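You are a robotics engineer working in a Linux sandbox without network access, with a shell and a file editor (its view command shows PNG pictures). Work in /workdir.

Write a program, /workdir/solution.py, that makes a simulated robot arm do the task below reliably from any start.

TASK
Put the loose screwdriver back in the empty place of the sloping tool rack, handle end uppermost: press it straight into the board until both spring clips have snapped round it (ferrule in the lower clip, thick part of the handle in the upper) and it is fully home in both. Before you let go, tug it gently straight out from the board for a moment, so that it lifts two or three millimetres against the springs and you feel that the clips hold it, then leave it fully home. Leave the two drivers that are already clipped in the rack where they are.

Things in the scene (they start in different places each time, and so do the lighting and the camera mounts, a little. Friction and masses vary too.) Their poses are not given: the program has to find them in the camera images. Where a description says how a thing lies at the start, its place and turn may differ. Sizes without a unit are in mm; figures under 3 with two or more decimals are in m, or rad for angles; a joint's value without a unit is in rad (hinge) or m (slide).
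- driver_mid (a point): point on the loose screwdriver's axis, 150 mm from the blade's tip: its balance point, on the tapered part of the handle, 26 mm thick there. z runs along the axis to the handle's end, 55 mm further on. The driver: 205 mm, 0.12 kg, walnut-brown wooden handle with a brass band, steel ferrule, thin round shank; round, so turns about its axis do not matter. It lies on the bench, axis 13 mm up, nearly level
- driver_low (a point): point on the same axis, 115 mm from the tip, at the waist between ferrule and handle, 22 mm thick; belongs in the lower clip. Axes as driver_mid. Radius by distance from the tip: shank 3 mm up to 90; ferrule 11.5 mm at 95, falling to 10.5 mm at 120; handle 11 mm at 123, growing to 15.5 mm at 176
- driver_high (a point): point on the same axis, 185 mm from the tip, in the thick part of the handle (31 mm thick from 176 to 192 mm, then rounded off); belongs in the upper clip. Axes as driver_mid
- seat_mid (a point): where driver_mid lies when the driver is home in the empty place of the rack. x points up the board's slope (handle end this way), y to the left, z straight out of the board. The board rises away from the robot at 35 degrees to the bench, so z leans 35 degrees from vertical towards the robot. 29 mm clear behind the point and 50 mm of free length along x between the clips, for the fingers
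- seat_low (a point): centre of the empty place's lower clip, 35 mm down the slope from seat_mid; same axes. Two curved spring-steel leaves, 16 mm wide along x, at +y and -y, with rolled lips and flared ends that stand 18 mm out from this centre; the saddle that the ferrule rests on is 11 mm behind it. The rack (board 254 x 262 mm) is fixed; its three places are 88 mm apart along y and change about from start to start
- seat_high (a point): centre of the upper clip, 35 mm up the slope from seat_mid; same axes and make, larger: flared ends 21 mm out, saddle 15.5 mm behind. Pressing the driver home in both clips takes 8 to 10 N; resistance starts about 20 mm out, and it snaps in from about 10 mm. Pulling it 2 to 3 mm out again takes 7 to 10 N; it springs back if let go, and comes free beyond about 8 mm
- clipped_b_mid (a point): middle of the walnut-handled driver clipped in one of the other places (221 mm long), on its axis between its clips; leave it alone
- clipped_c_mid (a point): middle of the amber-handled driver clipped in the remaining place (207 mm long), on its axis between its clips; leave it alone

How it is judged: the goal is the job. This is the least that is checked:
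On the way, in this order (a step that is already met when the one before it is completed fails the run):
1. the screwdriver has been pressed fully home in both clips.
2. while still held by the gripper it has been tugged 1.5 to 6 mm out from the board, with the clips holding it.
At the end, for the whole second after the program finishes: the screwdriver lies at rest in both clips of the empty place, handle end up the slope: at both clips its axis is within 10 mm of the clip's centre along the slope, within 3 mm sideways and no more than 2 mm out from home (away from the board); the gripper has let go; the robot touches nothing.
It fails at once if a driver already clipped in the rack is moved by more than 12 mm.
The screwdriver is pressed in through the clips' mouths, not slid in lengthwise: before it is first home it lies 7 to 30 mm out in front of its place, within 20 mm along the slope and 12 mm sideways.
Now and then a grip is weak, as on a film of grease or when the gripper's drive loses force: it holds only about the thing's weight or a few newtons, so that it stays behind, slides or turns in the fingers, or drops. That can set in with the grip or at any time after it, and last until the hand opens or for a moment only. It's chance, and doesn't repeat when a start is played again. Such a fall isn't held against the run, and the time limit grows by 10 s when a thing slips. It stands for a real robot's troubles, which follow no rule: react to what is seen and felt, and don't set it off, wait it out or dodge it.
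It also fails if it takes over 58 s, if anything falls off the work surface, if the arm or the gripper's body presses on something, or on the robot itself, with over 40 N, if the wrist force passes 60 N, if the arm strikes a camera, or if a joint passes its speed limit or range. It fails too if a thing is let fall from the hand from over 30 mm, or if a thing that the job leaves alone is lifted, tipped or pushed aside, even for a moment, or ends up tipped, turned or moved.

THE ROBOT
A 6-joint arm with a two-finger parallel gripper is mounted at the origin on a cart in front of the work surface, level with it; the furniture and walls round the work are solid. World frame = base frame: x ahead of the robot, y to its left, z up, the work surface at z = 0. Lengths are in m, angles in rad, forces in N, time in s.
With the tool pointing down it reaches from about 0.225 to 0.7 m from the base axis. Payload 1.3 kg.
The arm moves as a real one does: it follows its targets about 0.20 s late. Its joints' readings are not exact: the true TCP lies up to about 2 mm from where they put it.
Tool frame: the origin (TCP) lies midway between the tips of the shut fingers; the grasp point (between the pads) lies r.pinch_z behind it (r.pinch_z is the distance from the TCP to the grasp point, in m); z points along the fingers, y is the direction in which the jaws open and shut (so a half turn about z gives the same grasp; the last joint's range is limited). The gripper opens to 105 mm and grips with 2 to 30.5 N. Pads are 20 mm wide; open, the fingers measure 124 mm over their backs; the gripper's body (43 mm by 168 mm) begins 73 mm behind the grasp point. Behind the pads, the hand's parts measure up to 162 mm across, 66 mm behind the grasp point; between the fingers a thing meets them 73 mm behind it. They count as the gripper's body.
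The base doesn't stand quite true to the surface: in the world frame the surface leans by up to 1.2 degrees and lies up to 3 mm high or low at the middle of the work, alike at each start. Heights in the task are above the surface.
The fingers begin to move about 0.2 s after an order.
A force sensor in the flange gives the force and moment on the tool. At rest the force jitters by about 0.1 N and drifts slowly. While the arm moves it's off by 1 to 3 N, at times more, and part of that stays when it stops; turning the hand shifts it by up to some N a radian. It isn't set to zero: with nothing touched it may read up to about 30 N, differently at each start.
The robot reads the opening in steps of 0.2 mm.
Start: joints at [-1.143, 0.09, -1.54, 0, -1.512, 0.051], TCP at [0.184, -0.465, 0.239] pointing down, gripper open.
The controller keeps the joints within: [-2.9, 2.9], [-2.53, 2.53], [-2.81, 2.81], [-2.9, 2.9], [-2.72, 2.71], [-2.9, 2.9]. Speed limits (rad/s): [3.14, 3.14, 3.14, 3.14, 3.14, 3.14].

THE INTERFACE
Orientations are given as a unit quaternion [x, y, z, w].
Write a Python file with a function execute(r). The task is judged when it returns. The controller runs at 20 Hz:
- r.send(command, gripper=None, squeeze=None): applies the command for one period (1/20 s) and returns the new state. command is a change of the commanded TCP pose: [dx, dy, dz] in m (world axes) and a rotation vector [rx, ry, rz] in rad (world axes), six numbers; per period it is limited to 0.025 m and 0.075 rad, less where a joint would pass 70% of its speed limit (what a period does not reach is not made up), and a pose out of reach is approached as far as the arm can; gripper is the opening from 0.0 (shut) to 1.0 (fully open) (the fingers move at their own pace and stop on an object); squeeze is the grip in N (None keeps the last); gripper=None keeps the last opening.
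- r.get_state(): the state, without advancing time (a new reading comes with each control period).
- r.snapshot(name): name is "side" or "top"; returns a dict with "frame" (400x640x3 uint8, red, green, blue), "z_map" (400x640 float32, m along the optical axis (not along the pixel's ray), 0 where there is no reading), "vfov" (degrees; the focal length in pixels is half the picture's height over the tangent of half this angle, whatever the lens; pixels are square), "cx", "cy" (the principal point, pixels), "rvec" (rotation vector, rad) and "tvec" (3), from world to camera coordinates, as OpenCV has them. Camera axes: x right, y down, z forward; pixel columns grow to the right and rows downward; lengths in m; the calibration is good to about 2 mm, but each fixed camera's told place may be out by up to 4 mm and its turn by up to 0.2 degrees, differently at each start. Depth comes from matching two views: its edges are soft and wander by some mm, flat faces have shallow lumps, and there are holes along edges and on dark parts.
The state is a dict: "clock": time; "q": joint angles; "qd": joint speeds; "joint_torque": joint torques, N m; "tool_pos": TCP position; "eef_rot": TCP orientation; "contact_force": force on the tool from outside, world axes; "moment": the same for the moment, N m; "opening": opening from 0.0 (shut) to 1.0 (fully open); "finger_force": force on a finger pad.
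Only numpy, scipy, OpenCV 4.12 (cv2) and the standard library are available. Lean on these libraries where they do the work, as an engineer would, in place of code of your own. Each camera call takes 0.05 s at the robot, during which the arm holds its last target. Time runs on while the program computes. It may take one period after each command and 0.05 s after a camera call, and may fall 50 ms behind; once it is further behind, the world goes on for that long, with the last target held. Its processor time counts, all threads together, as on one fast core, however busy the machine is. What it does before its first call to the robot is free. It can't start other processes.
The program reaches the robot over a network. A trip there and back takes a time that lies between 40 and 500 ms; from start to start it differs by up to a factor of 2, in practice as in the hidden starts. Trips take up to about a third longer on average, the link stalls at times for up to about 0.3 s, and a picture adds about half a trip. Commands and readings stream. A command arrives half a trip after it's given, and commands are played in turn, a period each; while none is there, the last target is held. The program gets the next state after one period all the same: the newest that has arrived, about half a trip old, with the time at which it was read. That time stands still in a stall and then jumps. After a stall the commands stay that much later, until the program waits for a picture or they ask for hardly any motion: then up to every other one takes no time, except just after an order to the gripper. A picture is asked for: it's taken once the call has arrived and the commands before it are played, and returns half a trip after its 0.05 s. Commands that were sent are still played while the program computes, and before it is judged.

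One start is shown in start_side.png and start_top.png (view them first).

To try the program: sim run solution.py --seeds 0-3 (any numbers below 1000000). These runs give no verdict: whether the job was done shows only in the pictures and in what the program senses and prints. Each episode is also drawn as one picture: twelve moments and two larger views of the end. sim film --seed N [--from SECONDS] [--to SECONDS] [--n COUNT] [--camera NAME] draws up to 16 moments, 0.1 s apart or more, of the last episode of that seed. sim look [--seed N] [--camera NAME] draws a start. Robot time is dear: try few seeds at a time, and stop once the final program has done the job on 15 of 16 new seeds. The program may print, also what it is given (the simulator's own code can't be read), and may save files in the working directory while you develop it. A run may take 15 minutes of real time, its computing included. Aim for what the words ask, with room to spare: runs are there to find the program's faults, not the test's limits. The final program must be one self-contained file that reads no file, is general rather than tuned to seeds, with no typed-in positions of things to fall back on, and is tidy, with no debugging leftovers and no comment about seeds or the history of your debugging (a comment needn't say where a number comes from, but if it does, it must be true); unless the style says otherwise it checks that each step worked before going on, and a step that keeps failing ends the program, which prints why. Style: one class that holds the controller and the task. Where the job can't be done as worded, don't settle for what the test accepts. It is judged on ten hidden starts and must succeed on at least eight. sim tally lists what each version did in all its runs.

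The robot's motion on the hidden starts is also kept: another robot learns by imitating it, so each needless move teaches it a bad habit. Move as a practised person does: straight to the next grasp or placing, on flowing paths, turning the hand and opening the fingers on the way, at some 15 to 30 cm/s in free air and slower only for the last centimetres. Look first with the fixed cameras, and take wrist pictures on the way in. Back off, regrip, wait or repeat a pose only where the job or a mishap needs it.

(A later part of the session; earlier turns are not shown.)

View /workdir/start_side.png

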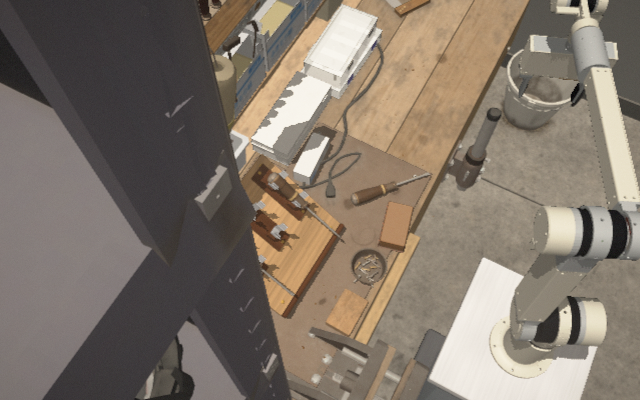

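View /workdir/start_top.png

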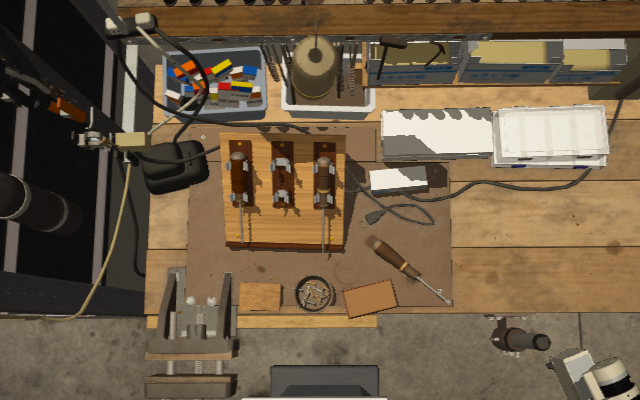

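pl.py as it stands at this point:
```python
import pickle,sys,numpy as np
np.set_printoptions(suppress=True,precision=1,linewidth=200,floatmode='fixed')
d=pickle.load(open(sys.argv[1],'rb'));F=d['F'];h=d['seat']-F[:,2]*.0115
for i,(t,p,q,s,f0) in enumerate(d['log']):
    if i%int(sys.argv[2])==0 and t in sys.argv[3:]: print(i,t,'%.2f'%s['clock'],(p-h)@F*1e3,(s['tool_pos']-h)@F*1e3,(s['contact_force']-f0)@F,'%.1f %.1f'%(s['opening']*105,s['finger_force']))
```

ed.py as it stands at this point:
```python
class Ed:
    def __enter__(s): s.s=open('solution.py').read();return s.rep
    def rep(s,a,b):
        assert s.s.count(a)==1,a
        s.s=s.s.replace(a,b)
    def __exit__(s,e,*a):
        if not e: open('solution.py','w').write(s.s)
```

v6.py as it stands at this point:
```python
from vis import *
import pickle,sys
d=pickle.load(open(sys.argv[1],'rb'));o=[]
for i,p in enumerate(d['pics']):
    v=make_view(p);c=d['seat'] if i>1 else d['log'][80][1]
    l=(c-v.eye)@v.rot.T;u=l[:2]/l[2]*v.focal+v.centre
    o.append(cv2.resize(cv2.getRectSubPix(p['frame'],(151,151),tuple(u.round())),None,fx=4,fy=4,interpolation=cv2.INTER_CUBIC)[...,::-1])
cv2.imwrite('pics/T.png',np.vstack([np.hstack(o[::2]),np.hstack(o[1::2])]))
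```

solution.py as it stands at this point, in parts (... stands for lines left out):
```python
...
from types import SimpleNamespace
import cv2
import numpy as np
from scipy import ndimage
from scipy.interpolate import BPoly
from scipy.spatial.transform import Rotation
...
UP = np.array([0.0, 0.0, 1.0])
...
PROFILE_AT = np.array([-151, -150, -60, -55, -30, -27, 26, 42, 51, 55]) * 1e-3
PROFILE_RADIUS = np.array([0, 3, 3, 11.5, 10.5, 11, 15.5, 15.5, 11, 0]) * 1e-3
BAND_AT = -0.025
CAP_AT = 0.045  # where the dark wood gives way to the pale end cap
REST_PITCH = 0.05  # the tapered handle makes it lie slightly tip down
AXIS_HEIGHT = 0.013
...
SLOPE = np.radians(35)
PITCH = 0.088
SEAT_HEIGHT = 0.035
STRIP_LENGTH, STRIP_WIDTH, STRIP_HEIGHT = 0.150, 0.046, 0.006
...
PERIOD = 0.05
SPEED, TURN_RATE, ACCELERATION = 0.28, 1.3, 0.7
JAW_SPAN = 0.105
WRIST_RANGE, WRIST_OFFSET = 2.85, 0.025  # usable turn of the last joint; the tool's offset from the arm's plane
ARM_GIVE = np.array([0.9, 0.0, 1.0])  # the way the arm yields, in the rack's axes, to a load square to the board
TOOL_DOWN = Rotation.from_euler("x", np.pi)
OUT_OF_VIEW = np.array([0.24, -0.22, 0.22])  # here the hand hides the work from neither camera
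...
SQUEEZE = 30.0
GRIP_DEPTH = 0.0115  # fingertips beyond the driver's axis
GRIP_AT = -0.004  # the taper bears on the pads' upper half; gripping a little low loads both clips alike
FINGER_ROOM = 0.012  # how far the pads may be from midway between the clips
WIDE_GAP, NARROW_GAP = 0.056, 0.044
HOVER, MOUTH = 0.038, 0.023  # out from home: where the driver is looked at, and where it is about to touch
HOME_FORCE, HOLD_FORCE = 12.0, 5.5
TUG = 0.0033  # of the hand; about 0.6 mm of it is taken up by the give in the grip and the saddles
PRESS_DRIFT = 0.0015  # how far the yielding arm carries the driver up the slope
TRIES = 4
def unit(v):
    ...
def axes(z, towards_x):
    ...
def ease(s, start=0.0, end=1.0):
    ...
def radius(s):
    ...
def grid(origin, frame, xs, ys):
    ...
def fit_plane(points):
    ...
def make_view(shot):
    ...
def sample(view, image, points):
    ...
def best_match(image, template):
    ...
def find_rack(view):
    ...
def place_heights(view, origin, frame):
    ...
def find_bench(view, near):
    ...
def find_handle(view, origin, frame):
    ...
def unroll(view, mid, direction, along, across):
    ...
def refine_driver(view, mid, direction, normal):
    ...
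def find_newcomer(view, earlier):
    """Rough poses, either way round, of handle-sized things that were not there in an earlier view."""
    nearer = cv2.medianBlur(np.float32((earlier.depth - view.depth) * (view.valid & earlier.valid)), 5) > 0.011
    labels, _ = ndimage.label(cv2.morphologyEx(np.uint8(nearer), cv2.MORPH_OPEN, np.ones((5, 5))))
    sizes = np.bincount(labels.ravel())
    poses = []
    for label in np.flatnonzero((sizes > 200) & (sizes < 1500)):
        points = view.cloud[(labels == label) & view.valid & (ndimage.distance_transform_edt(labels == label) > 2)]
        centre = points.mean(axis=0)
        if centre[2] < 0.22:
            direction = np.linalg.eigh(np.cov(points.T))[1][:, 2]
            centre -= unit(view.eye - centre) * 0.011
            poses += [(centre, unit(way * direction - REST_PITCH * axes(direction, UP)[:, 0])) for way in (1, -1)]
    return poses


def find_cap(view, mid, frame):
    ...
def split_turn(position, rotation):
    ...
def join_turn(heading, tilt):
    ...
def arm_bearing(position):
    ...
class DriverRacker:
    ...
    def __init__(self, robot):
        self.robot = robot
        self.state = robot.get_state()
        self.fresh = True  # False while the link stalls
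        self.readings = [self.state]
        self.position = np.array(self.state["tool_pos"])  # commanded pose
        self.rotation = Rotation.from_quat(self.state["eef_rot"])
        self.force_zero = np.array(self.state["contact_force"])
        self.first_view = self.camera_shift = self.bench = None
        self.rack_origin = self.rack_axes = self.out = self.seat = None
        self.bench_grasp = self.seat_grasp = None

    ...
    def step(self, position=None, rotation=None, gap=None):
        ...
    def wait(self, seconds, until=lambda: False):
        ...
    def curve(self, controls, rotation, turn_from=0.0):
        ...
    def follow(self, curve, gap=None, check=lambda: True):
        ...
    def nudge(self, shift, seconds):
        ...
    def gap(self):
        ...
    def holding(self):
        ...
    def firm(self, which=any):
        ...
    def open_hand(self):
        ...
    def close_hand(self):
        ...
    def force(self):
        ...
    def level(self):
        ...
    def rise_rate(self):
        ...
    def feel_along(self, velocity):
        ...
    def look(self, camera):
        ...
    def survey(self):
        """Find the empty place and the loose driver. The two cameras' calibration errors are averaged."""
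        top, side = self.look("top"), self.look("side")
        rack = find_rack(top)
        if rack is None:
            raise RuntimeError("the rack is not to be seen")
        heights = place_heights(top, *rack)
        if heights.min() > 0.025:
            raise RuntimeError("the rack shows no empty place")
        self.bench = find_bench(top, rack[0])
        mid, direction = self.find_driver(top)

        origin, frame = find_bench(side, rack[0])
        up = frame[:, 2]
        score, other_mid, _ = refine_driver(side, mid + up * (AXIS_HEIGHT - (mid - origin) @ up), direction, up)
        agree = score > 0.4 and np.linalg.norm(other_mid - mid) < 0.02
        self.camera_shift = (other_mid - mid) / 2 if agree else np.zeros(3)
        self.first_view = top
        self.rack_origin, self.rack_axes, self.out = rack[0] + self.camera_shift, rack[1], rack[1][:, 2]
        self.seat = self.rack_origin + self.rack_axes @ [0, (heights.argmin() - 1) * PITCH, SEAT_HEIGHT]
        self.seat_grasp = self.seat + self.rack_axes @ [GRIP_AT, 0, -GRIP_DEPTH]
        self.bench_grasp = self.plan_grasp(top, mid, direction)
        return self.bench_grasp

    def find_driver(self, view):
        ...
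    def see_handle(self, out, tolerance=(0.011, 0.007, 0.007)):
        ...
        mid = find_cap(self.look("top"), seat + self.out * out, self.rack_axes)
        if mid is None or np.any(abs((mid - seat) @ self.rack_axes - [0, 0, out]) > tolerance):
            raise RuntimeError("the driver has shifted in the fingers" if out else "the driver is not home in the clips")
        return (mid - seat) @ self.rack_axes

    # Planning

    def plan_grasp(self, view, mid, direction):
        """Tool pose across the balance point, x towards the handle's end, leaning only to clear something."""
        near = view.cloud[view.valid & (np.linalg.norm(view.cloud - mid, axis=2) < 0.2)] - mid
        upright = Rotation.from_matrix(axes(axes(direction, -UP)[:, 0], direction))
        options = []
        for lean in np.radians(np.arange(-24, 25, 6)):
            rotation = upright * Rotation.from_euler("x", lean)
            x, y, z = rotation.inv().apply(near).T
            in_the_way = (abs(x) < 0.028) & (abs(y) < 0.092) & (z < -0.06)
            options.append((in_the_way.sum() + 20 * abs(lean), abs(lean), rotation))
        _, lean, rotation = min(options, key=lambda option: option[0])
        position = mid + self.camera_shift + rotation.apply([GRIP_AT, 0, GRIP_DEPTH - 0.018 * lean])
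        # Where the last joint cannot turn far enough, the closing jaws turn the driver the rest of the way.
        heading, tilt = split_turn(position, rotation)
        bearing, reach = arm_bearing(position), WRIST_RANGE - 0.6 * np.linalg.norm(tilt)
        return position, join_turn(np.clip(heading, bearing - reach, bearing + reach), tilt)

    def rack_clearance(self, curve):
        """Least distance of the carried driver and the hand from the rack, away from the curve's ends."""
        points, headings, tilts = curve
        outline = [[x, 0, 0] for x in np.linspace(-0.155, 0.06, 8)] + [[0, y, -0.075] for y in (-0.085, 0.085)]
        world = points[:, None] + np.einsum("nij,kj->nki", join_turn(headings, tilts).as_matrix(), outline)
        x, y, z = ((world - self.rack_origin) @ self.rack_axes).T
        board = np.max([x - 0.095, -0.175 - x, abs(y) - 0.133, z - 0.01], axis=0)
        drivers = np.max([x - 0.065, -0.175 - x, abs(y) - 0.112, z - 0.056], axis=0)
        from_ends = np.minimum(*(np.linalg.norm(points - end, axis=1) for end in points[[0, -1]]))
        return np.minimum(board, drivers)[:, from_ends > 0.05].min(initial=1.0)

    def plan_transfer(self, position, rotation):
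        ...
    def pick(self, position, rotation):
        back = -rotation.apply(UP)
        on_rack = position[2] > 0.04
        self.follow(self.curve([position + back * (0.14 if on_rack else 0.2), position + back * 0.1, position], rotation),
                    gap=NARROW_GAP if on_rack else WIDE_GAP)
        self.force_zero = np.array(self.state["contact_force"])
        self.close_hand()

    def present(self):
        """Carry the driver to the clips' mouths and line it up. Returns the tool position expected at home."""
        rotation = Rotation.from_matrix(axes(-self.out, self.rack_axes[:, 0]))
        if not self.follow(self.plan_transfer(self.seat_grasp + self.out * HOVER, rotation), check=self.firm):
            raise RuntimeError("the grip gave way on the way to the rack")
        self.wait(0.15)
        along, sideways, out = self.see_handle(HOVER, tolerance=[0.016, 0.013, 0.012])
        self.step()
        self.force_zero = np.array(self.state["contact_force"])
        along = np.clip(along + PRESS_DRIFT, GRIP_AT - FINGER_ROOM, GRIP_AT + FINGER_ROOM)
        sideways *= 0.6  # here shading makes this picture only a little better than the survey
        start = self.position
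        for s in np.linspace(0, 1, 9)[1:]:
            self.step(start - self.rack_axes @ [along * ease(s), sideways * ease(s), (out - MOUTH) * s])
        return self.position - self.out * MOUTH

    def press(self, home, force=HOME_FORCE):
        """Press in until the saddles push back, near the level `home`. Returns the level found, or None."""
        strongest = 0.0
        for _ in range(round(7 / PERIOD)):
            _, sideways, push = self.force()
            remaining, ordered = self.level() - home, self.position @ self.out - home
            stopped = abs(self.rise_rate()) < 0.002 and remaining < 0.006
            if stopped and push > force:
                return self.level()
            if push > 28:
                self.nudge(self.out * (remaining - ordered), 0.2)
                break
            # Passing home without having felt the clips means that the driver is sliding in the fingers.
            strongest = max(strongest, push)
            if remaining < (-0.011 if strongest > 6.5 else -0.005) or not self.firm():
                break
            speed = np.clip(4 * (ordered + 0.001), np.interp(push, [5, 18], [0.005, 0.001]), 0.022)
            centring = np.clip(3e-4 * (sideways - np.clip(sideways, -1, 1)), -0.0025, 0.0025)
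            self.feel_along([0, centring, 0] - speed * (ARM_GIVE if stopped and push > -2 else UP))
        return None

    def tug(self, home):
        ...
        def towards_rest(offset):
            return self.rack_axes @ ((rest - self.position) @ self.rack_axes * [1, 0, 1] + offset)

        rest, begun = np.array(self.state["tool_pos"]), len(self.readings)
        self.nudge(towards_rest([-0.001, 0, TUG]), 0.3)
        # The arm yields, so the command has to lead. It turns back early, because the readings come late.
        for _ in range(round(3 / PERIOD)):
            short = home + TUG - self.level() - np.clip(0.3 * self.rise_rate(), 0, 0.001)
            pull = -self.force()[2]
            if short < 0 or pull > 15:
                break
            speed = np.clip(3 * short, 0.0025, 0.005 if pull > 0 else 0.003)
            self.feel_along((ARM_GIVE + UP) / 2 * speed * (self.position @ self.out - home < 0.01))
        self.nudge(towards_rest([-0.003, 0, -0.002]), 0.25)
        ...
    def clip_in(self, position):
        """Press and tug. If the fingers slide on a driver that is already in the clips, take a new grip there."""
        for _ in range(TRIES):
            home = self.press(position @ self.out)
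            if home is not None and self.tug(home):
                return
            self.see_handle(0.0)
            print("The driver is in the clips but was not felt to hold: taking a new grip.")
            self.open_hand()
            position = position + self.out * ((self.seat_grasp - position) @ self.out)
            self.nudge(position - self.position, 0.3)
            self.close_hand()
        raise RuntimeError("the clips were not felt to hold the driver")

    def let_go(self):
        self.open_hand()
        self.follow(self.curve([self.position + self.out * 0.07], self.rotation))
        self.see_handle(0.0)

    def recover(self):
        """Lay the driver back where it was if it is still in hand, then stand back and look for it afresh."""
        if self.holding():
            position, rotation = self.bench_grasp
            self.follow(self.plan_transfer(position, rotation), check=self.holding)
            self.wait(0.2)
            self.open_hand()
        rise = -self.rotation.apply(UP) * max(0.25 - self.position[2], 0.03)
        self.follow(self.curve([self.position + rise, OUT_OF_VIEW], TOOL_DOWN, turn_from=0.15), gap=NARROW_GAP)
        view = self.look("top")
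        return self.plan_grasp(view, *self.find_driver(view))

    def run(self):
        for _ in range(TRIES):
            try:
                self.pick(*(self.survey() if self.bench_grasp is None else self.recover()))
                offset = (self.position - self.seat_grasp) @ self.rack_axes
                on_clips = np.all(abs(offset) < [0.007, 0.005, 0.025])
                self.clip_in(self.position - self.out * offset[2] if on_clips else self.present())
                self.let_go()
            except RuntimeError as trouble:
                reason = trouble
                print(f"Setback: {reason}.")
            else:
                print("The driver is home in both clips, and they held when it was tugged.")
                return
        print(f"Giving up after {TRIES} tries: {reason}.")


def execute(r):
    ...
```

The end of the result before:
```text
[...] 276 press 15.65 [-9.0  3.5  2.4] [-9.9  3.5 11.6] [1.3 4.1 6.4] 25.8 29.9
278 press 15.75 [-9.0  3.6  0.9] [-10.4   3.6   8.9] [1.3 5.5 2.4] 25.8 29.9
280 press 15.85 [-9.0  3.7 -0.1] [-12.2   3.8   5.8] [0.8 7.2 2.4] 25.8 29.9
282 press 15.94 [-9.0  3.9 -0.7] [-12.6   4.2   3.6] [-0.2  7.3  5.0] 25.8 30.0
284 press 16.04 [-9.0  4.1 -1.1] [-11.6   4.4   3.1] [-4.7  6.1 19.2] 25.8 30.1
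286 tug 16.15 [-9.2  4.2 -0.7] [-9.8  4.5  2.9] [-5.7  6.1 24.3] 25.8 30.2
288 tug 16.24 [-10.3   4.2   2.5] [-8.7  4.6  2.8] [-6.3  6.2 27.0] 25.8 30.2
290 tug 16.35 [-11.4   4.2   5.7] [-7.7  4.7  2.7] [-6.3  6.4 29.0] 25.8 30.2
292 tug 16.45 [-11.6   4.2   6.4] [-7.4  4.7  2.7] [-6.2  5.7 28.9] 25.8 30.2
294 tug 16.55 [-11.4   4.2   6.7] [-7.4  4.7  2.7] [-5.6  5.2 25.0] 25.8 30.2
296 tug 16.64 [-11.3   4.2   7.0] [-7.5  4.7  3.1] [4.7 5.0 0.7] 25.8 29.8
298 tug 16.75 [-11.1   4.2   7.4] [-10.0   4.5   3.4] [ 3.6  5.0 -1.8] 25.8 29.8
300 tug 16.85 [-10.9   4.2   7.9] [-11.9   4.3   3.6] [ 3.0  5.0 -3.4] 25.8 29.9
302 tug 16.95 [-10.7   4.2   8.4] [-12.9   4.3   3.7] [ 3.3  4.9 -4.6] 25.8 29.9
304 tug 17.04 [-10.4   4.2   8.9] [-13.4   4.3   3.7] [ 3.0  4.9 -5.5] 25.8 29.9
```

```bash
cd /workdir; cp data/r_3675.pkl data/drop13.pkl; cp data/r_4234.pkl data/drop15.pkl; cat > v9.py <<'E'
import pickle,sys
exec(open('solution.py').read())
np.set_printoptions(suppress=True,precision=3)
o=[]
for f in sys.argv[1:]:
    d=pickle.load(open(f,'rb'));v0=make_view(d['pics'][0][2]);v=make_view([p for t,c,p in d['pics'] if t=='recover'][0]);r=find_rack(v0);b=find_bench(v0,r[0])
    g=[find_handle(v,*b)];print('flat',g);g+=find_newcomer(v,v0)
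    im=cv2.resize(np.uint8(v.rgb[100:360,160:460,::-1]),None,fx=3,fy=3,interpolation=2)
    for m,u in filter(None,g):
        s,m,u=refine_driver(v,m,u,axes(u,UP)[:,0]);print(s,m,u)
        l=(np.array([m-.15*u,m,m+.055*u])-v.eye)@v.rot.T;p=np.int32((l[:,:2]/l[:,2:]*v.focal+v.centre-[160,100])*3+1)
        if s>.5:
            for q in p: cv2.circle(im,tuple(map(int,q)),3,(0,255,0),-1)
    o.append(im)
cv2.imwrite('pics/T.png',np.hstack(o))
E
python3 v9.py data/drop1[35].pkl; python3 pl.py data/r_3547.pkl 2 tug
```

View /workdir/pics/T.png

View /workdir/pics/part_1_15.png

```text
flat [(array([0.438, 0.144, 0.018]), array([-0.499, -0.866,  0.039]))]
0.9280633330345154 [0.441 0.148 0.018] [-0.496 -0.868  0.039]
0.930521547794342 [0.441 0.149 0.018] [-0.496 -0.868  0.01 ]
0.7633177042007446 [0.434 0.125 0.02 ] [ 0.666  0.738 -0.108]
0.3302047848701477 [ 0.145  0.005 -0.581] [ 0.208 -0.159  0.965]
0.4213366210460663 [ 0.193 -0.    -0.523] [ 0.972 -0.001  0.234]
flat [(array([ 0.426, -0.008,  0.018]), array([0.131, 0.99 , 0.06 ]))]
0.9086670875549316 [ 0.427 -0.016  0.017] [0.143 0.988 0.06 ]
0.6306869387626648 [0.429 0.008 0.019] [-0.1   -0.987 -0.125]
0.9072433114051819 [ 0.427 -0.016  0.017] [0.149 0.989 0.025]
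408 tug 22.62 [-4.5 -0.4 -0.1] [-2.7 -0.8  1.5] [-3.3 -2.1 15.5] 26.8 30.1
410 tug 22.73 [-4.6 -0.4  3.1] [-1.7 -0.8  1.4] [-2.9 -2.1 15.6] 26.8 30.0
412 tug 22.82 [-4.7 -0.4  4.9] [-1.2 -0.8  1.4] [-3.0 -2.1 16.1] 26.8 30.0
414 tug 22.93 [-4.5 -0.4  5.2] [-1.1 -0.8  1.4] [-2.4 -2.3 15.0] 26.8 30.0
416 tug 23.02 [-4.4 -0.4  5.5] [-1.2 -0.8  1.5] [ 1.5 -0.6  3.1] 26.8 29.9
418 tug 23.12 [-4.2 -0.4  5.9] [-2.4 -1.2  1.9] [ 1.9  0.5 -4.6] 26.8 29.9
420 tug 23.23 [-4.0 -0.4  6.4] [-4.6 -1.7  2.5] [ 1.7  1.3 -7.1] 26.8 29.9
422 tug 23.32 [-3.8 -0.4  6.8] [-5.5 -1.9  3.0] [ 1.4  2.3 -7.3] 26.8 29.9
424 tug 23.43 [-3.7 -0.4  7.0] [-5.7 -1.8  3.3] [ 1.6  1.8 -8.4] 26.8 29.9
426 tug 23.52 [-3.6 -0.4  7.3] [-5.7 -1.8  3.6] [ 1.9  2.2 -8.9] 26.8 29.9
428 tug 23.62 [-3.9 -0.4  6.6] [-5.5 -1.7  4.6] [ 0.4  2.2 -6.9] 25.8 29.9
430 tug 23.73 [-5.6 -0.4  2.3] [-5.3 -1.7  5.4] [ 0.8  1.4 -8.3] 25.8 30.0
432 tug 23.82 [-6.7 -0.4 -0.4] [-5.1 -1.7  6.1] [ 0.2  1.3 -8.3] 25.8 30.0
434 tug 23.93 [-6.7 -0.4 -0.4] [-4.9 -1.6  6.4] [-0.6  1.1 -6.8] 25.8 30.0
436 tug 24.01 [-6.7 -0.4 -0.4] [-4.0 -1.4  6.4] [-0.7  0.1 -6.2] 25.8 30.0
438 tug 24.12 [-6.7 -0.4 -0.4] [-2.3 -1.0  5.7] [-0.1 -1.6 -3.1] 25.8 30.0
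440 tug 24.22 [-6.7 -0.4 -0.4] [-2.4 -0.8  4.1] [ 1.2 -1.8 -1.7] 25.8 29.9
442 tug 24.32 [-6.7 -0.4 -0.7] [-2.5 -0.8  3.4] [ 0.3 -2.8  5.8] 25.8 30.0
444 tug 24.43 [-6.7 -0.5 -1.1] [-2.4 -0.8  3.3] [-0.2 -2.9  9.8] 25.8 30.0
446 tug 24.85 [-6.7 -0.5 -1.1] [-2.4 -0.8  3.2] [-1.7 -3.5 15.4] 25.8 30.0
448 tug 24.95 [-6.7 -0.5 -1.1] [-2.4 -0.8  3.2] [-1.7 -3.4 15.3] 25.8 30.0
450 tug 25.05 [-6.7 -0.5 -1.1] [-2.4 -0.8  3.2] [-1.6 -3.4 15.4] 25.8 30.0
452 tug 25.14 [-6.7 -0.5 -1.1] [-2.4 -0.7  3.1] [ 1.8 -2.6  2.7] 26.5 30.0
454 tug 25.25 [-6.7 -0.5 -1.1] [-3.9 -0.6  1.2] [0.8 0.2 0.2] 40.7 0.0
456 tug 25.35 [-6.1 -0.4 -0.8] [-4.6 -0.6  0.4] [1.2 0.2 0.7] 43.6 0.0
458 tug 25.45 [-5.1 -0.4 -0.3] [-4.8 -0.7  0.1] [ 0.6 -0.1  0.4] 44.1 0.0
460 tug 25.55 [-4.5 -0.3 -0.0] [-4.9 -0.7  0.0] [0.8 0.0 0.8] 44.1 0.0
462 tug 25.65 [-4.5 -0.3 -0.0] [-5.0 -0.6 -0.0] [ 1.0 -0.1  0.7] 44.1 0.0
464 tug 25.75 [-4.5 -0.3 -0.0] [-5.6 -0.7 -0.1] [1.5 0.3 0.8] 44.1 0.0
466 tug 25.85 [-4.5 -0.3 -0.0] [-6.2 -0.8 -0.2] [ 1.4 -0.1  0.9] 44.1 0.0
468 tug 25.94 [-4.5 -0.3 -0.0] [-5.7 -0.7  0.0] [ 1.1 -0.2  0.3] 43.6 0.0
470 tug 26.05 [-4.5 -0.3 -0.0] [-4.7 -0.7  0.4] [ 1.6 -4.6  0.8] 26.5 30.0
472 tug 26.15 [-4.5 -0.3 -0.0] [-4.7 -0.9  0.5] [ 0.4 -0.7  1.1] 25.3 30.0
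496 tug 27.35 [-7.4 -0.5 -2.8] [-1.9 -0.7 -0.1] [-3.9 -3.5 13.9] 25.3 30.0
498 tug 27.45 [-4.7 -0.5  1.1] [-1.6 -0.7 -0.1] [-3.5 -3.7 14.7] 25.3 30.1
500 tug 27.55 [-3.2 -0.5  3.2] [-1.4 -0.7 -0.1] [-3.5 -3.1 14.3] 25.3 30.1
502 tug 27.65 [-3.1 -0.5  3.5] [-1.4 -0.7 -0.1] [-2.5 -2.5 13.2] 25.3 30.0
504 tug 27.75 [-2.9 -0.5  3.8] [-1.7 -0.8  0.1] [ 2.3 -2.1  3.7] 25.3 29.9
506 tug 27.85 [-2.8 -0.5  4.1] [-3.6 -1.1  0.3] [ 1.5 -0.4 -0.2] 25.3 29.9
508 tug 27.95 [-2.6 -0.5  4.6] [-4.4 -1.3  0.9] [ 1.7  0.8 -5.5] 25.3 29.9
510 tug 28.04 [-2.4 -0.5  5.0] [-4.7 -1.4  1.5] [ 0.6  1.0 -7.1] 25.3 29.9
512 tug 28.14 [-2.3 -0.5  5.3] [-4.4 -1.5  2.5] [-0.6  1.0 -6.6] 25.3 30.0
514 tug 28.25 [-3.3 -0.5  2.7] [-3.6 -1.5  3.7] [-0.5  0.8 -7.0] 25.3 30.0
516 tug 28.35 [-4.9 -0.5 -1.3] [-3.1 -1.5  4.6] [-0.8  1.5 -6.7] 25.3 30.0
518 tug 28.45 [-5.2 -0.5 -2.1] [-2.7 -1.5  5.1] [-1.1  1.2 -6.0] 25.3 30.0
520 tug 28.55 [-5.2 -0.5 -2.1] [-2.6 -1.5  5.1] [-2.1  0.5 -4.4] 25.3 30.0
522 tug 28.65 [-5.2 -0.5 -2.1] [-0.7 -1.1  4.7] [-0.6 -1.3 -2.7] 25.3 30.0
524 tug 28.75 [-5.2 -0.5 -2.1] [-0.7 -0.8  3.0] [ 1.0 -2.2 -4.0] 25.3 29.9
526 tug 28.85 [-5.2 -0.5 -2.1] [-1.6 -0.7  1.4] [ 1.0 -1.0 -2.2] 25.3 29.9
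528 tug 28.95 [-5.2 -0.5 -2.6] [-2.1 -0.8  0.6] [ 0.9 -1.7 -0.1] 25.3 29.9
530 tug 29.05 [-5.2 -0.5 -3.1] [-2.2 -0.8  0.3] [ 0.8 -2.3  1.2] 25.3 29.9
532 tug 29.14 [-5.2 -0.6 -3.6] [-2.3 -0.8  0.1] [ 0.9 -2.6  3.6] 25.3 29.9
```

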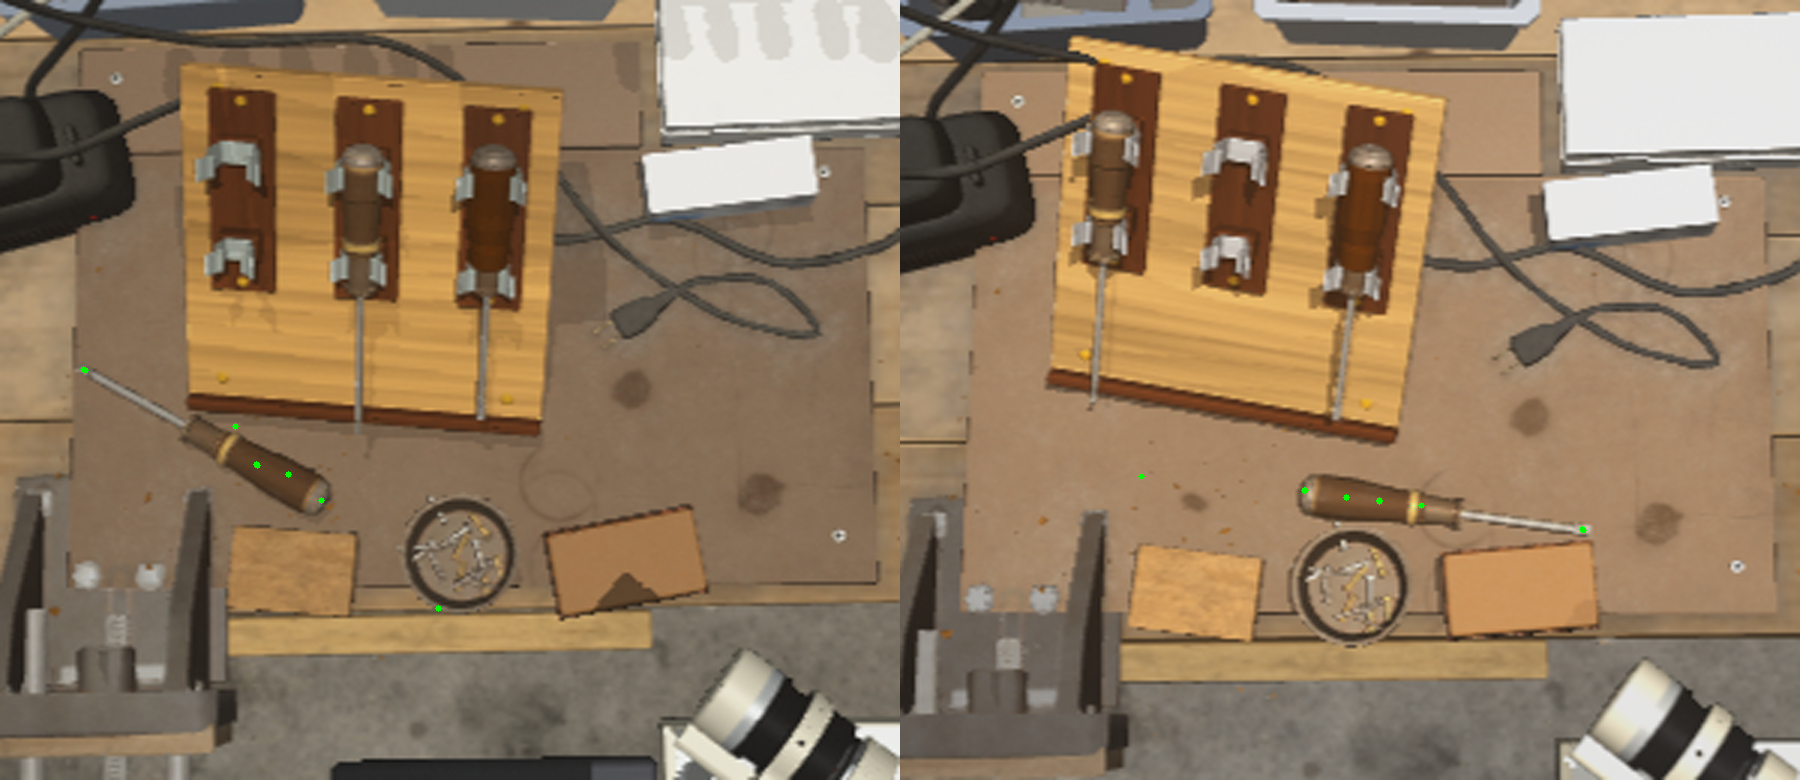

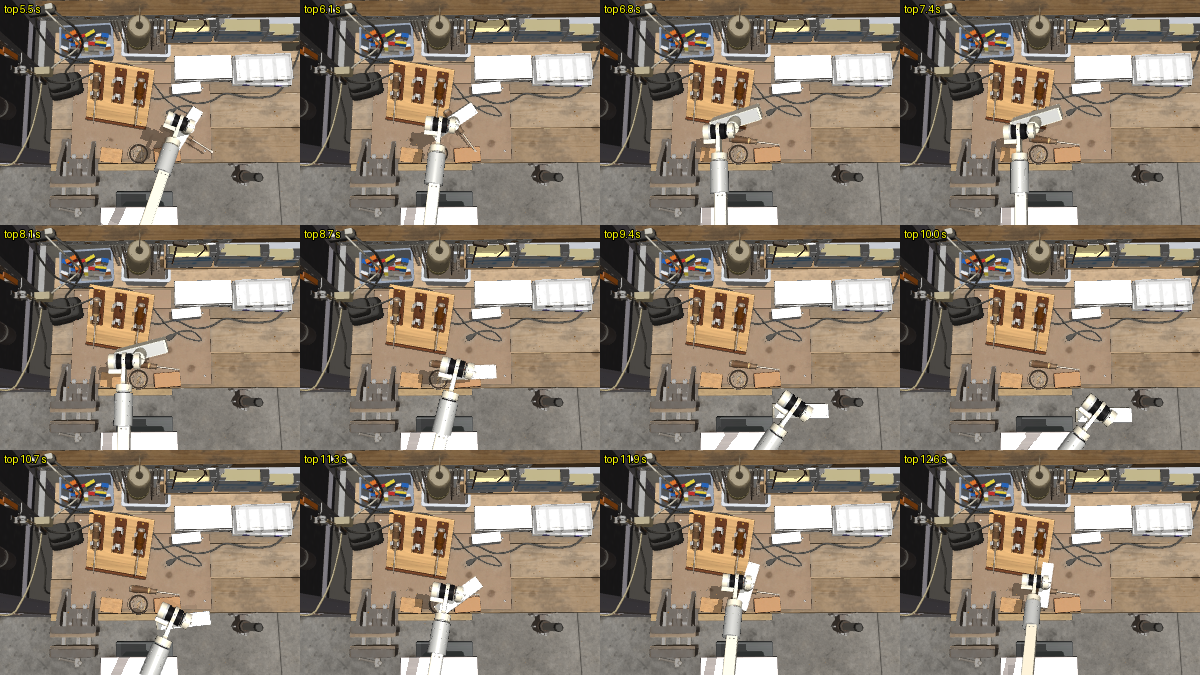

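```bash
cd /workdir; cat > v10.py <<'E'
import pickle,sys
exec(open('solution.py').read())
np.set_printoptions(suppress=True,precision=0,linewidth=220)
for f in sys.argv[1:]:
    d=pickle.load(open(f,'rb'));v=make_view([p for t,c,p in d['pics'] if t=='recover'][0]);l=d['log'][-1];R=Rotation.from_quat(l[2])
    x,y,z=R.inv().apply(v.cloud[v.valid]+d['sh']-l[1]).T*1e3;print(l[1]*1e3,R.apply(UP)*100)
    print('   ',np.arange(-100,101,8.))
    for a in(-24,-12,0,12,24): print('%3d'%a,np.array([(-z[(abs(x-a)<6)&(abs(y-b)<4)]).max(initial=-9) for b in range(-100,101,8)]))
    for l in d['log'][-8:]: print(l[1]*1e3,l[3]['tool_pos']*1e3,l[3]['contact_force']-l[4],l[3]['moment']*100,l[3]['q']*100)
E
python3 v10.py data/drop1[35].pkl; sim film --seed 13 --from 14.6 --to 15.2 --n 4 --camera side
```

```text
[443. 152.   8.] [  -2.   -3. -100.]
    [-100.  -92.  -84.  -76.  -68.  -60.  -52.  -44.  -36.  -28.  -20.  -12.   -4.    4.   12.   20.   28.   36.   44.   52.   60.   68.   76.   84.   92.  100.]
-24 [63. 60. 52. 48. 43. 41. 34. 28. 26. 25.  4. 17. 26. 26. 16.  2.  8. 22. 27. 29. 25. 20. 15. 11.  9. 11.]
-12 [57. 54. 50. 44. 39. 36. 27. 24. 24. 15.  4. 18. 24. 25. 15.  4.  6. 22. 30. 35. 38. 40. 43. 41. 23. 29.]
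  0 [56. 48. 45. 42. 34. 33. 26. 26. 21.  5.  3. 19. 26. 27. 14.  5.  6.  4.  5.  9. 39. 42. 56. 60. 58. 57.]
 12 [51. 45. 41. 36. 30. 23. 24. 21.  4. -0.  4. 20. 29. 26. 16.  3.  1.  8. 13. 13. 11.  3. 41. 58. 69. 76.]
 24 [45. 39. 40. 28. 27. 21. 25. 19. -0.  2.  4. 24. 26. 27. 23.  3.  3.  9. 19. 21. 25. 21. 18. 12. 51. 74.]
[443. 152.  19.] [443. 149.  72.] [-3.  5.  0.] [ 26. -12.  39.] [  39.   13. -186.   -3. -117.  246.]
[443. 152.  15.] [444. 151.  61.] [-4.  4.  1.] [ 26. -12.  40.] [  40.   15. -187.   -3. -115.  248.]
[443. 152.  12.] [444. 151.  52.] [-4.  5. -1.] [ 26. -11.  42.] [  40.   17. -187.   -3. -113.  249.]
[442. 152.  10.] [444. 152.  44.] [-4.  5.  0.] [ 25. -12.  41.] [  40.   18. -188.   -3. -111.  249.]
[442. 152.   8.] [444. 152.  37.] [-4.  5. -0.] [ 25. -12.  42.] [  40.   19. -188.   -3. -110.  250.]
[442. 152.   7.] [444. 152.  32.] [-4.  5.  0.] [ 25. -11.  43.] [  40.   20. -188.   -3. -109.  250.]
[442. 152.   6.] [445. 152.  28.] [-15.   4.  31.] [-49.  97.  18.] [  40.   21. -188.   -3. -108.  250.]
[443. 152.   8.] [445. 152.  28.] [-23.   1.  42.] [-130.  228.   -6.] [  40.   21. -188.   -3. -108.  251.]
[427. -22.   2.] [   1.    6. -100.]
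    [-100.  -92.  -84.  -76.  -68.  -60.  -52.  -44.  -36.  -28.  -20.  -12.   -4.    4.   12.   20.   28.   36.   44.   52.   60.   68.   76.   84.   92.  100.]
-24 [-9. 15. 22. 22. 22. 24. 25. 23. 16.  4.  3. 26. 30. 28. 22.  7.  7.  8.  3.  1.  2.  4. -0.  5.  2.  4.]
-12 [16. 21. 20. 17. 13.  8. 18. 22. 23. 22.  7. 19. 27. 26. 17.  7.  3.  5.  5.  7.  6.  5.  4.  5.  6.  6.]
  0 [23. 19. 12. 12. 11.  6.  9.  8. 20. 22. 20. 19. 28. 27. 16.  5.  2.  3. 24. 25. 28. 32. 37. 38. 42. 47.]
 12 [23. 13. 14.  9.  6.  6.  6.  7.  9. 19. 24. 23. 30. 26. 15.  3.  2.  4. 26. 28. 31. 35. 39. 45. 48. 54.]
 24 [24. 16. 15. 10.  7.  6.  7.  6. 15. 23. 24. 27. 29. 25. 16.  3. -0.  3. 30. 28. 28. 34. 34. 38. 47. 54.]
[427. -22.   7.] [427. -26.  40.] [ 1. -1. -1.] [25. -8. 21.] [  -4.    4. -203.    7. -106. -150.]
[427. -22.   5.] [427. -25.  32.] [ 1. -1.  0.] [24. -6. 20.] [  -4.    5. -204.    7. -104. -150.]
[427. -22.   3.] [428. -25.  27.] [-1. -3. 17.] [-28.  62.  34.] [  -4.    6. -204.    7. -103. -150.]
[427. -22.   2.] [431. -26.  26.] [ 3. -6. 18.] [-59.  14.  36.] [  -4.    7. -204.    7. -102. -150.]
[427. -22.   2.] [433. -25.  23.] [ 1.  4. -7.] [-11. -18.  28.] [  -4.    8. -204.    7. -101. -150.]
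[427. -22.   2.] [434. -25.  21.] [-13.   2.  16.] [ 0. 58. 21.] [  -4.    8. -204.    7. -100. -150.]
[427. -22.   2.] [434. -25.  20.] [-20.   2.  26.] [ 17. 172.  30.] [  -4.    8. -203.    7. -100. -150.]
[427. -22.   2.] [434. -25.  20.] [-26.   2.  32.] [ 26. 248.  36.] [  -4.    8. -203.    7. -100. -150.]
picture: /workdir/pics/part_2_13.png
```

```bash
cd /workdir; python3 - <<'E'
s=open('solution.py').read()
a=s.index("    def plan_grasp");b=s.index("    def rack_clearance")
s=s[:a]+'''    def plan_grasp(self, view, mid, direction, places):
        """The grasp, x towards the handle's end, that best clears what is round the driver.

        `places` are the spots along the axis to choose from, the preferred one first.
        """
        offset = (mid + self.camera_shift - self.seat) @ self.rack_axes
        if np.all(abs(offset) < [0.007, 0.006, 0.025]) and direction @ self.rack_axes[:, 0] > 0.9:
            return SimpleNamespace(position=self.seat_grasp + self.out * offset[2], rotation=self.seat_rotation,
                                   place=GRIP_AT, gap=NARROW_GAP, cramped=False, on_clips=True)

        bench_origin, bench_axes = self.bench
        raised = (view.cloud - bench_origin) @ bench_axes[:, 2] > 0.011
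        near = view.cloud[view.valid & raised & (np.linalg.norm(view.cloud - mid, axis=2) < 0.18)] - mid
        near = near[np.linalg.norm(np.cross(near, direction), axis=1) > radius(near @ direction) + 0.006]
        upright = Rotation.from_matrix(axes(axes(direction, -UP)[:, 0], direction))
        options = []
        for lean in np.radians([0, -8, 8, -16, 16, -24, 24]):
            rotation = upright * Rotation.from_euler("x", lean)
            depth = GRIP_DEPTH - 0.018 * abs(lean)
            local = rotation.inv().apply(near)
            for rank, place in enumerate(places):
                x, y, z = (local[abs(local[:, 0] - place) < 0.028] - [place, 0, depth]).T
                body_hits = np.sum((abs(y) < 0.092) & (z < -0.07))
                for squeezed, gap in enumerate((WIDE_GAP, NARROW_GAP, 2 * radius(place + 0.01) + 0.009)):
                    finger_hits = np.sum((abs(x) < 0.014) & (abs(y) < gap / 2 + 0.012) & (z < 0))
                    cost = body_hits + finger_hits + 3 * rank + 4 * squeezed + 60 * abs(lean)
                    position = mid + self.camera_shift + rotation.apply([place, 0, depth])
                    options.append(SimpleNamespace(cost=cost, position=position, rotation=rotation, place=place, gap=gap,
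                                                   cramped=squeezed == 2 or body_hits + finger_hits > 4, on_clips=False))
        grasp = min(options, key=lambda option: option.cost)
        # Where the last joint cannot turn far enough, the closing jaws turn the driver the rest of the way.
        heading, tilt = split_turn(grasp.position, grasp.rotation)
        bearing, reach = arm_bearing(grasp.position), WRIST_RANGE - 0.6 * np.linalg.norm(tilt)
        grasp.rotation = join_turn(np.clip(heading, bearing - reach, bearing + reach), tilt)
        grasp.gap += 0.025 * max(abs(heading - bearing) - reach, 0)
        return grasp

'''+s[b:]
a=s.index("    def pick(");b=s.index("    def present")
s=s[:a]+'''    def pick(self, grasp):
        """Go to the driver and grip it; in a cramped spot, feel the way down for the last centimetres."""
        self.grasp = grasp
        back = -grasp.rotation.apply(UP)
        end = grasp.position + back * 0.032 * grasp.cramped
        self.follow(self.curve([end + back * max(0.2 - end[2], 0.14), end + back * 0.1, end], grasp.rotation), gap=grasp.gap)
        if grasp.cramped:
            free = np.array(self.state["contact_force"])
            while (self.position - grasp.position) @ back > 0:
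                self.step(self.position - back * 0.022 * PERIOD * self.fresh)
                if (self.state["contact_force"] - free) @ back > 5:
                    self.nudge(back * ((self.state["tool_pos"] - self.position) @ back), 0.1)
                    break
            if (self.position - grasp.position) @ back > 0.007:
                self.places = [place for place in self.places if place != grasp.place]
                raise RuntimeError("the fingers met something beside the driver")
        self.force_zero = np.array(self.state["contact_force"])
        self.close_hand()
        if abs(grasp.place - GRIP_AT) > 0.007:
            raise RuntimeError("the driver had to be gripped off centre to get it out")

'''+s[b:]
a=s.index("    def recover(");b=s.index("            except RuntimeError")
s=s[:a]+'''    def recover(self):
        """Lay the driver back where it was if it is still in hand, then stand back and look for it afresh."""
        self.wait(0.25, lambda: not self.holding())
        if self.holding():
            first = self.bench_grasp
            position = first.position + first.rotation.apply([self.grasp.place - first.place, 0, -0.001])
            if self.follow(self.plan_transfer(position, first.rotation), check=self.holding):
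                self.wait(0.1)
                self.open_hand()
        back = -self.rotation.apply(UP)
        rise = self.position + back * max(0.22 - self.position[2], 0.04)
        self.follow(self.curve([rise, rise, OUT_OF_VIEW], TOOL_DOWN, turn_from=0.15))
        view = self.look("top")
        return self.plan_grasp(view, *self.find_driver(view), self.places)

    def run(self):
        for _ in range(TRIES):
            try:
                self.pick(self.survey() if self.bench_grasp is None else self.recover())
                self.clip_in(self.seat_grasp if self.grasp.on_clips else self.present())
                self.let_go()
'''+s[b:]
open('solution.py','w').write(s)
from ed import Ed
with Ed() as rep:
    rep("self.plan_grasp(top, mid, direction)","self.plan_grasp(top, mid, direction, [GRIP_AT])")
    rep("        self.bench_grasp = self.seat_grasp = None\n","        self.seat_grasp = self.seat_rotation = self.bench_grasp = self.grasp = None\n        self.places = [GRIP_AT, 0.002, -0.009, 0.015, -0.02, 0.03, -0.04]  # where a fallen driver may be gripped\n")
    rep("        self.bench_grasp = self.plan","        self.seat_rotation = Rotation.from_matrix(axes(-self.out, self.rack_axes[:, 0]))\n        self.bench_grasp = self.plan")
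    rep("""        rotation = Rotation.from_matrix(axes(-self.out, self.rack_axes[:, 0]))
        if not self.follow(self.plan_transfer(self.seat_grasp + self.out * HOVER, rotation), check=self.firm):""","""        if not self.follow(self.plan_transfer(self.seat_grasp + self.out * HOVER, self.seat_rotation), check=self.firm):""")
    rep("4 * (ordered + 0.001)","4 * (ordered - 0.001)")
    rep("""            speed = np.clip(3 * short, 0.0025, 0.005 if pull > 0 else 0.003)
            self.feel_along((ARM_GIVE + UP) / 2 * speed * (self.position @ self.out - home < 0.01))
""","""            needs_more = pull > -3 and self.rise_rate() < 0.0028 and self.position @ self.out - home < 0.01
            self.feel_along((ARM_GIVE + UP) / 2 * np.interp(pull, [4, 7], [0.006, 0.0035]) * needs_more)
""")
    rep("""            self.see_handle(0.0)
            print""","""            along = self.rack_axes[:, 0] * self.see_handle(0.0)[0]
            print""")
    rep("""            position = position + self.out * ((self.seat_grasp - position) @ self.out)
            self.nudge(position - self.position, 0.3)
            self.close_hand()
""","""            position = self.seat_grasp + self.rack_axes @ ((position - self.seat_grasp) @ self.rack_axes * [0, 1, 0])
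            self.nudge(position + along / 2 - self.position, 0.3)
            self.close_hand()
            self.nudge(-along, 0.3)
""")
    rep("if centre[2] < 0.22:","if 0 < centre[2] < 0.22:")
s=open('dev.part').read().replace("'shift',s.camera_shift*1e3","'grasp %.0f %.0f'%(s.grasp.place*1e3,s.grasp.gap*1e3),s.grasp.cramped,s.grasp.on_clips")
open('dev.part','w').write(s)
E
cat > v11.py <<'E'
import pickle,glob,time
exec(open('solution.py').read())
class Fake:
    def __init__(s,d): s.d=d
    def get_state(s): return s.d['log'][0][3]
    def snapshot(s,c): return s.d['pics'][c=='side'][2]
for f in sorted(glob.glob('data/r_*')+glob.glob('data/drop*')):
    d=pickle.load(open(f,'rb'));a=DriverRacker(Fake(d));t=time.process_time();g=a.survey();t=time.process_time()-t
    if 'drop' in f:
        v=make_view([p for t_,c,p in d['pics'] if t_=='recover'][0]);g=a.plan_grasp(v,*a.find_driver(v),a.places)
    a.position,a.rotation=g.position,g.rotation;c=a.plan_transfer(a.seat_grasp+a.out*HOVER,a.seat_rotation)
    print(f,'%.2f cost %.0f place %.0f gap %.0f tilt %.0f'%(t,g.cost,g.place*1e3,g.gap*1e3,np.degrees(np.arccos(-g.rotation.apply(UP)[2]))),g.cramped,'clear %.0f top %.0f'%(a.rack_clearance(c)*1e3,c[0][:,2].max()*1e3))
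E
OMP_NUM_THREADS=1 python3 v11.py
```

```text
data/drop13.pkl 0.58 cost 7 place -4 gap 44 tilt 2 False clear -0 top 223
data/drop15.pkl 0.51 cost 28 place -40 gap 56 tilt 3 True clear 12 top 273
data/r_3547.pkl 0.57 cost 0 place -4 gap 56 tilt 4 False clear 34 top 190
data/r_3675.pkl 0.56 cost 3 place -4 gap 56 tilt 4 False clear 27 top 207
data/r_3691.pkl 0.53 cost 8 place -4 gap 56 tilt 3 True clear 46 top 191
data/r_3822.pkl 0.55 cost 2 place -4 gap 56 tilt 3 False clear 26 top 255
data/r_4112.pkl 0.54 cost 2 place -4 gap 56 tilt 3 False clear 41 top 192
data/r_4234.pkl 0.50 cost 2 place -4 gap 56 tilt 3 False clear 34 top 194
data/r_4343.pkl 0.51 cost 2 place -4 gap 58 tilt 4 False clear 36 top 190
data/r_4383.pkl 0.57 cost 50 place -4 gap 37 tilt 3 True clear 23 top 271
data/r_4550.pkl 0.53 cost 1 place -4 gap 56 tilt 2 False clear 44 top 193
data/r_4731.pkl 0.55 cost 0 place -4 gap 56 tilt 4 False clear 25 top 193
data/r_4754.pkl 0.58 cost 15 place -4 gap 56 tilt 4 True clear 32 top 254
data/r_4947.pkl 0.50 cost 0 place -4 gap 56 tilt 2 False clear 25 top 273
data/r_5009.pkl 0.48 cost 0 place -4 gap 56 tilt 2 False clear 6 top 255
data/r_5190.pkl 0.50 cost 5 place -4 gap 56 tilt 2 True clear 13 top 273
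data/r_5693.pkl 0.51 cost 1 place -4 gap 56 tilt 2 False clear 13 top 273
data/r_6124.pkl 0.56 cost 7 place -4 gap 56 tilt 2 True clear 26 top 238
data/r_7073.pkl 0.54 cost 1 place -4 gap 56 tilt 2 False clear 9 top 273
data/r_7460.pkl 0.57 cost 0 place -4 gap 56 tilt 3 False clear 26 top 194
data/r_7511.pkl 0.57 cost 11 place -4 gap 37 tilt 4 True clear 23 top 274
```

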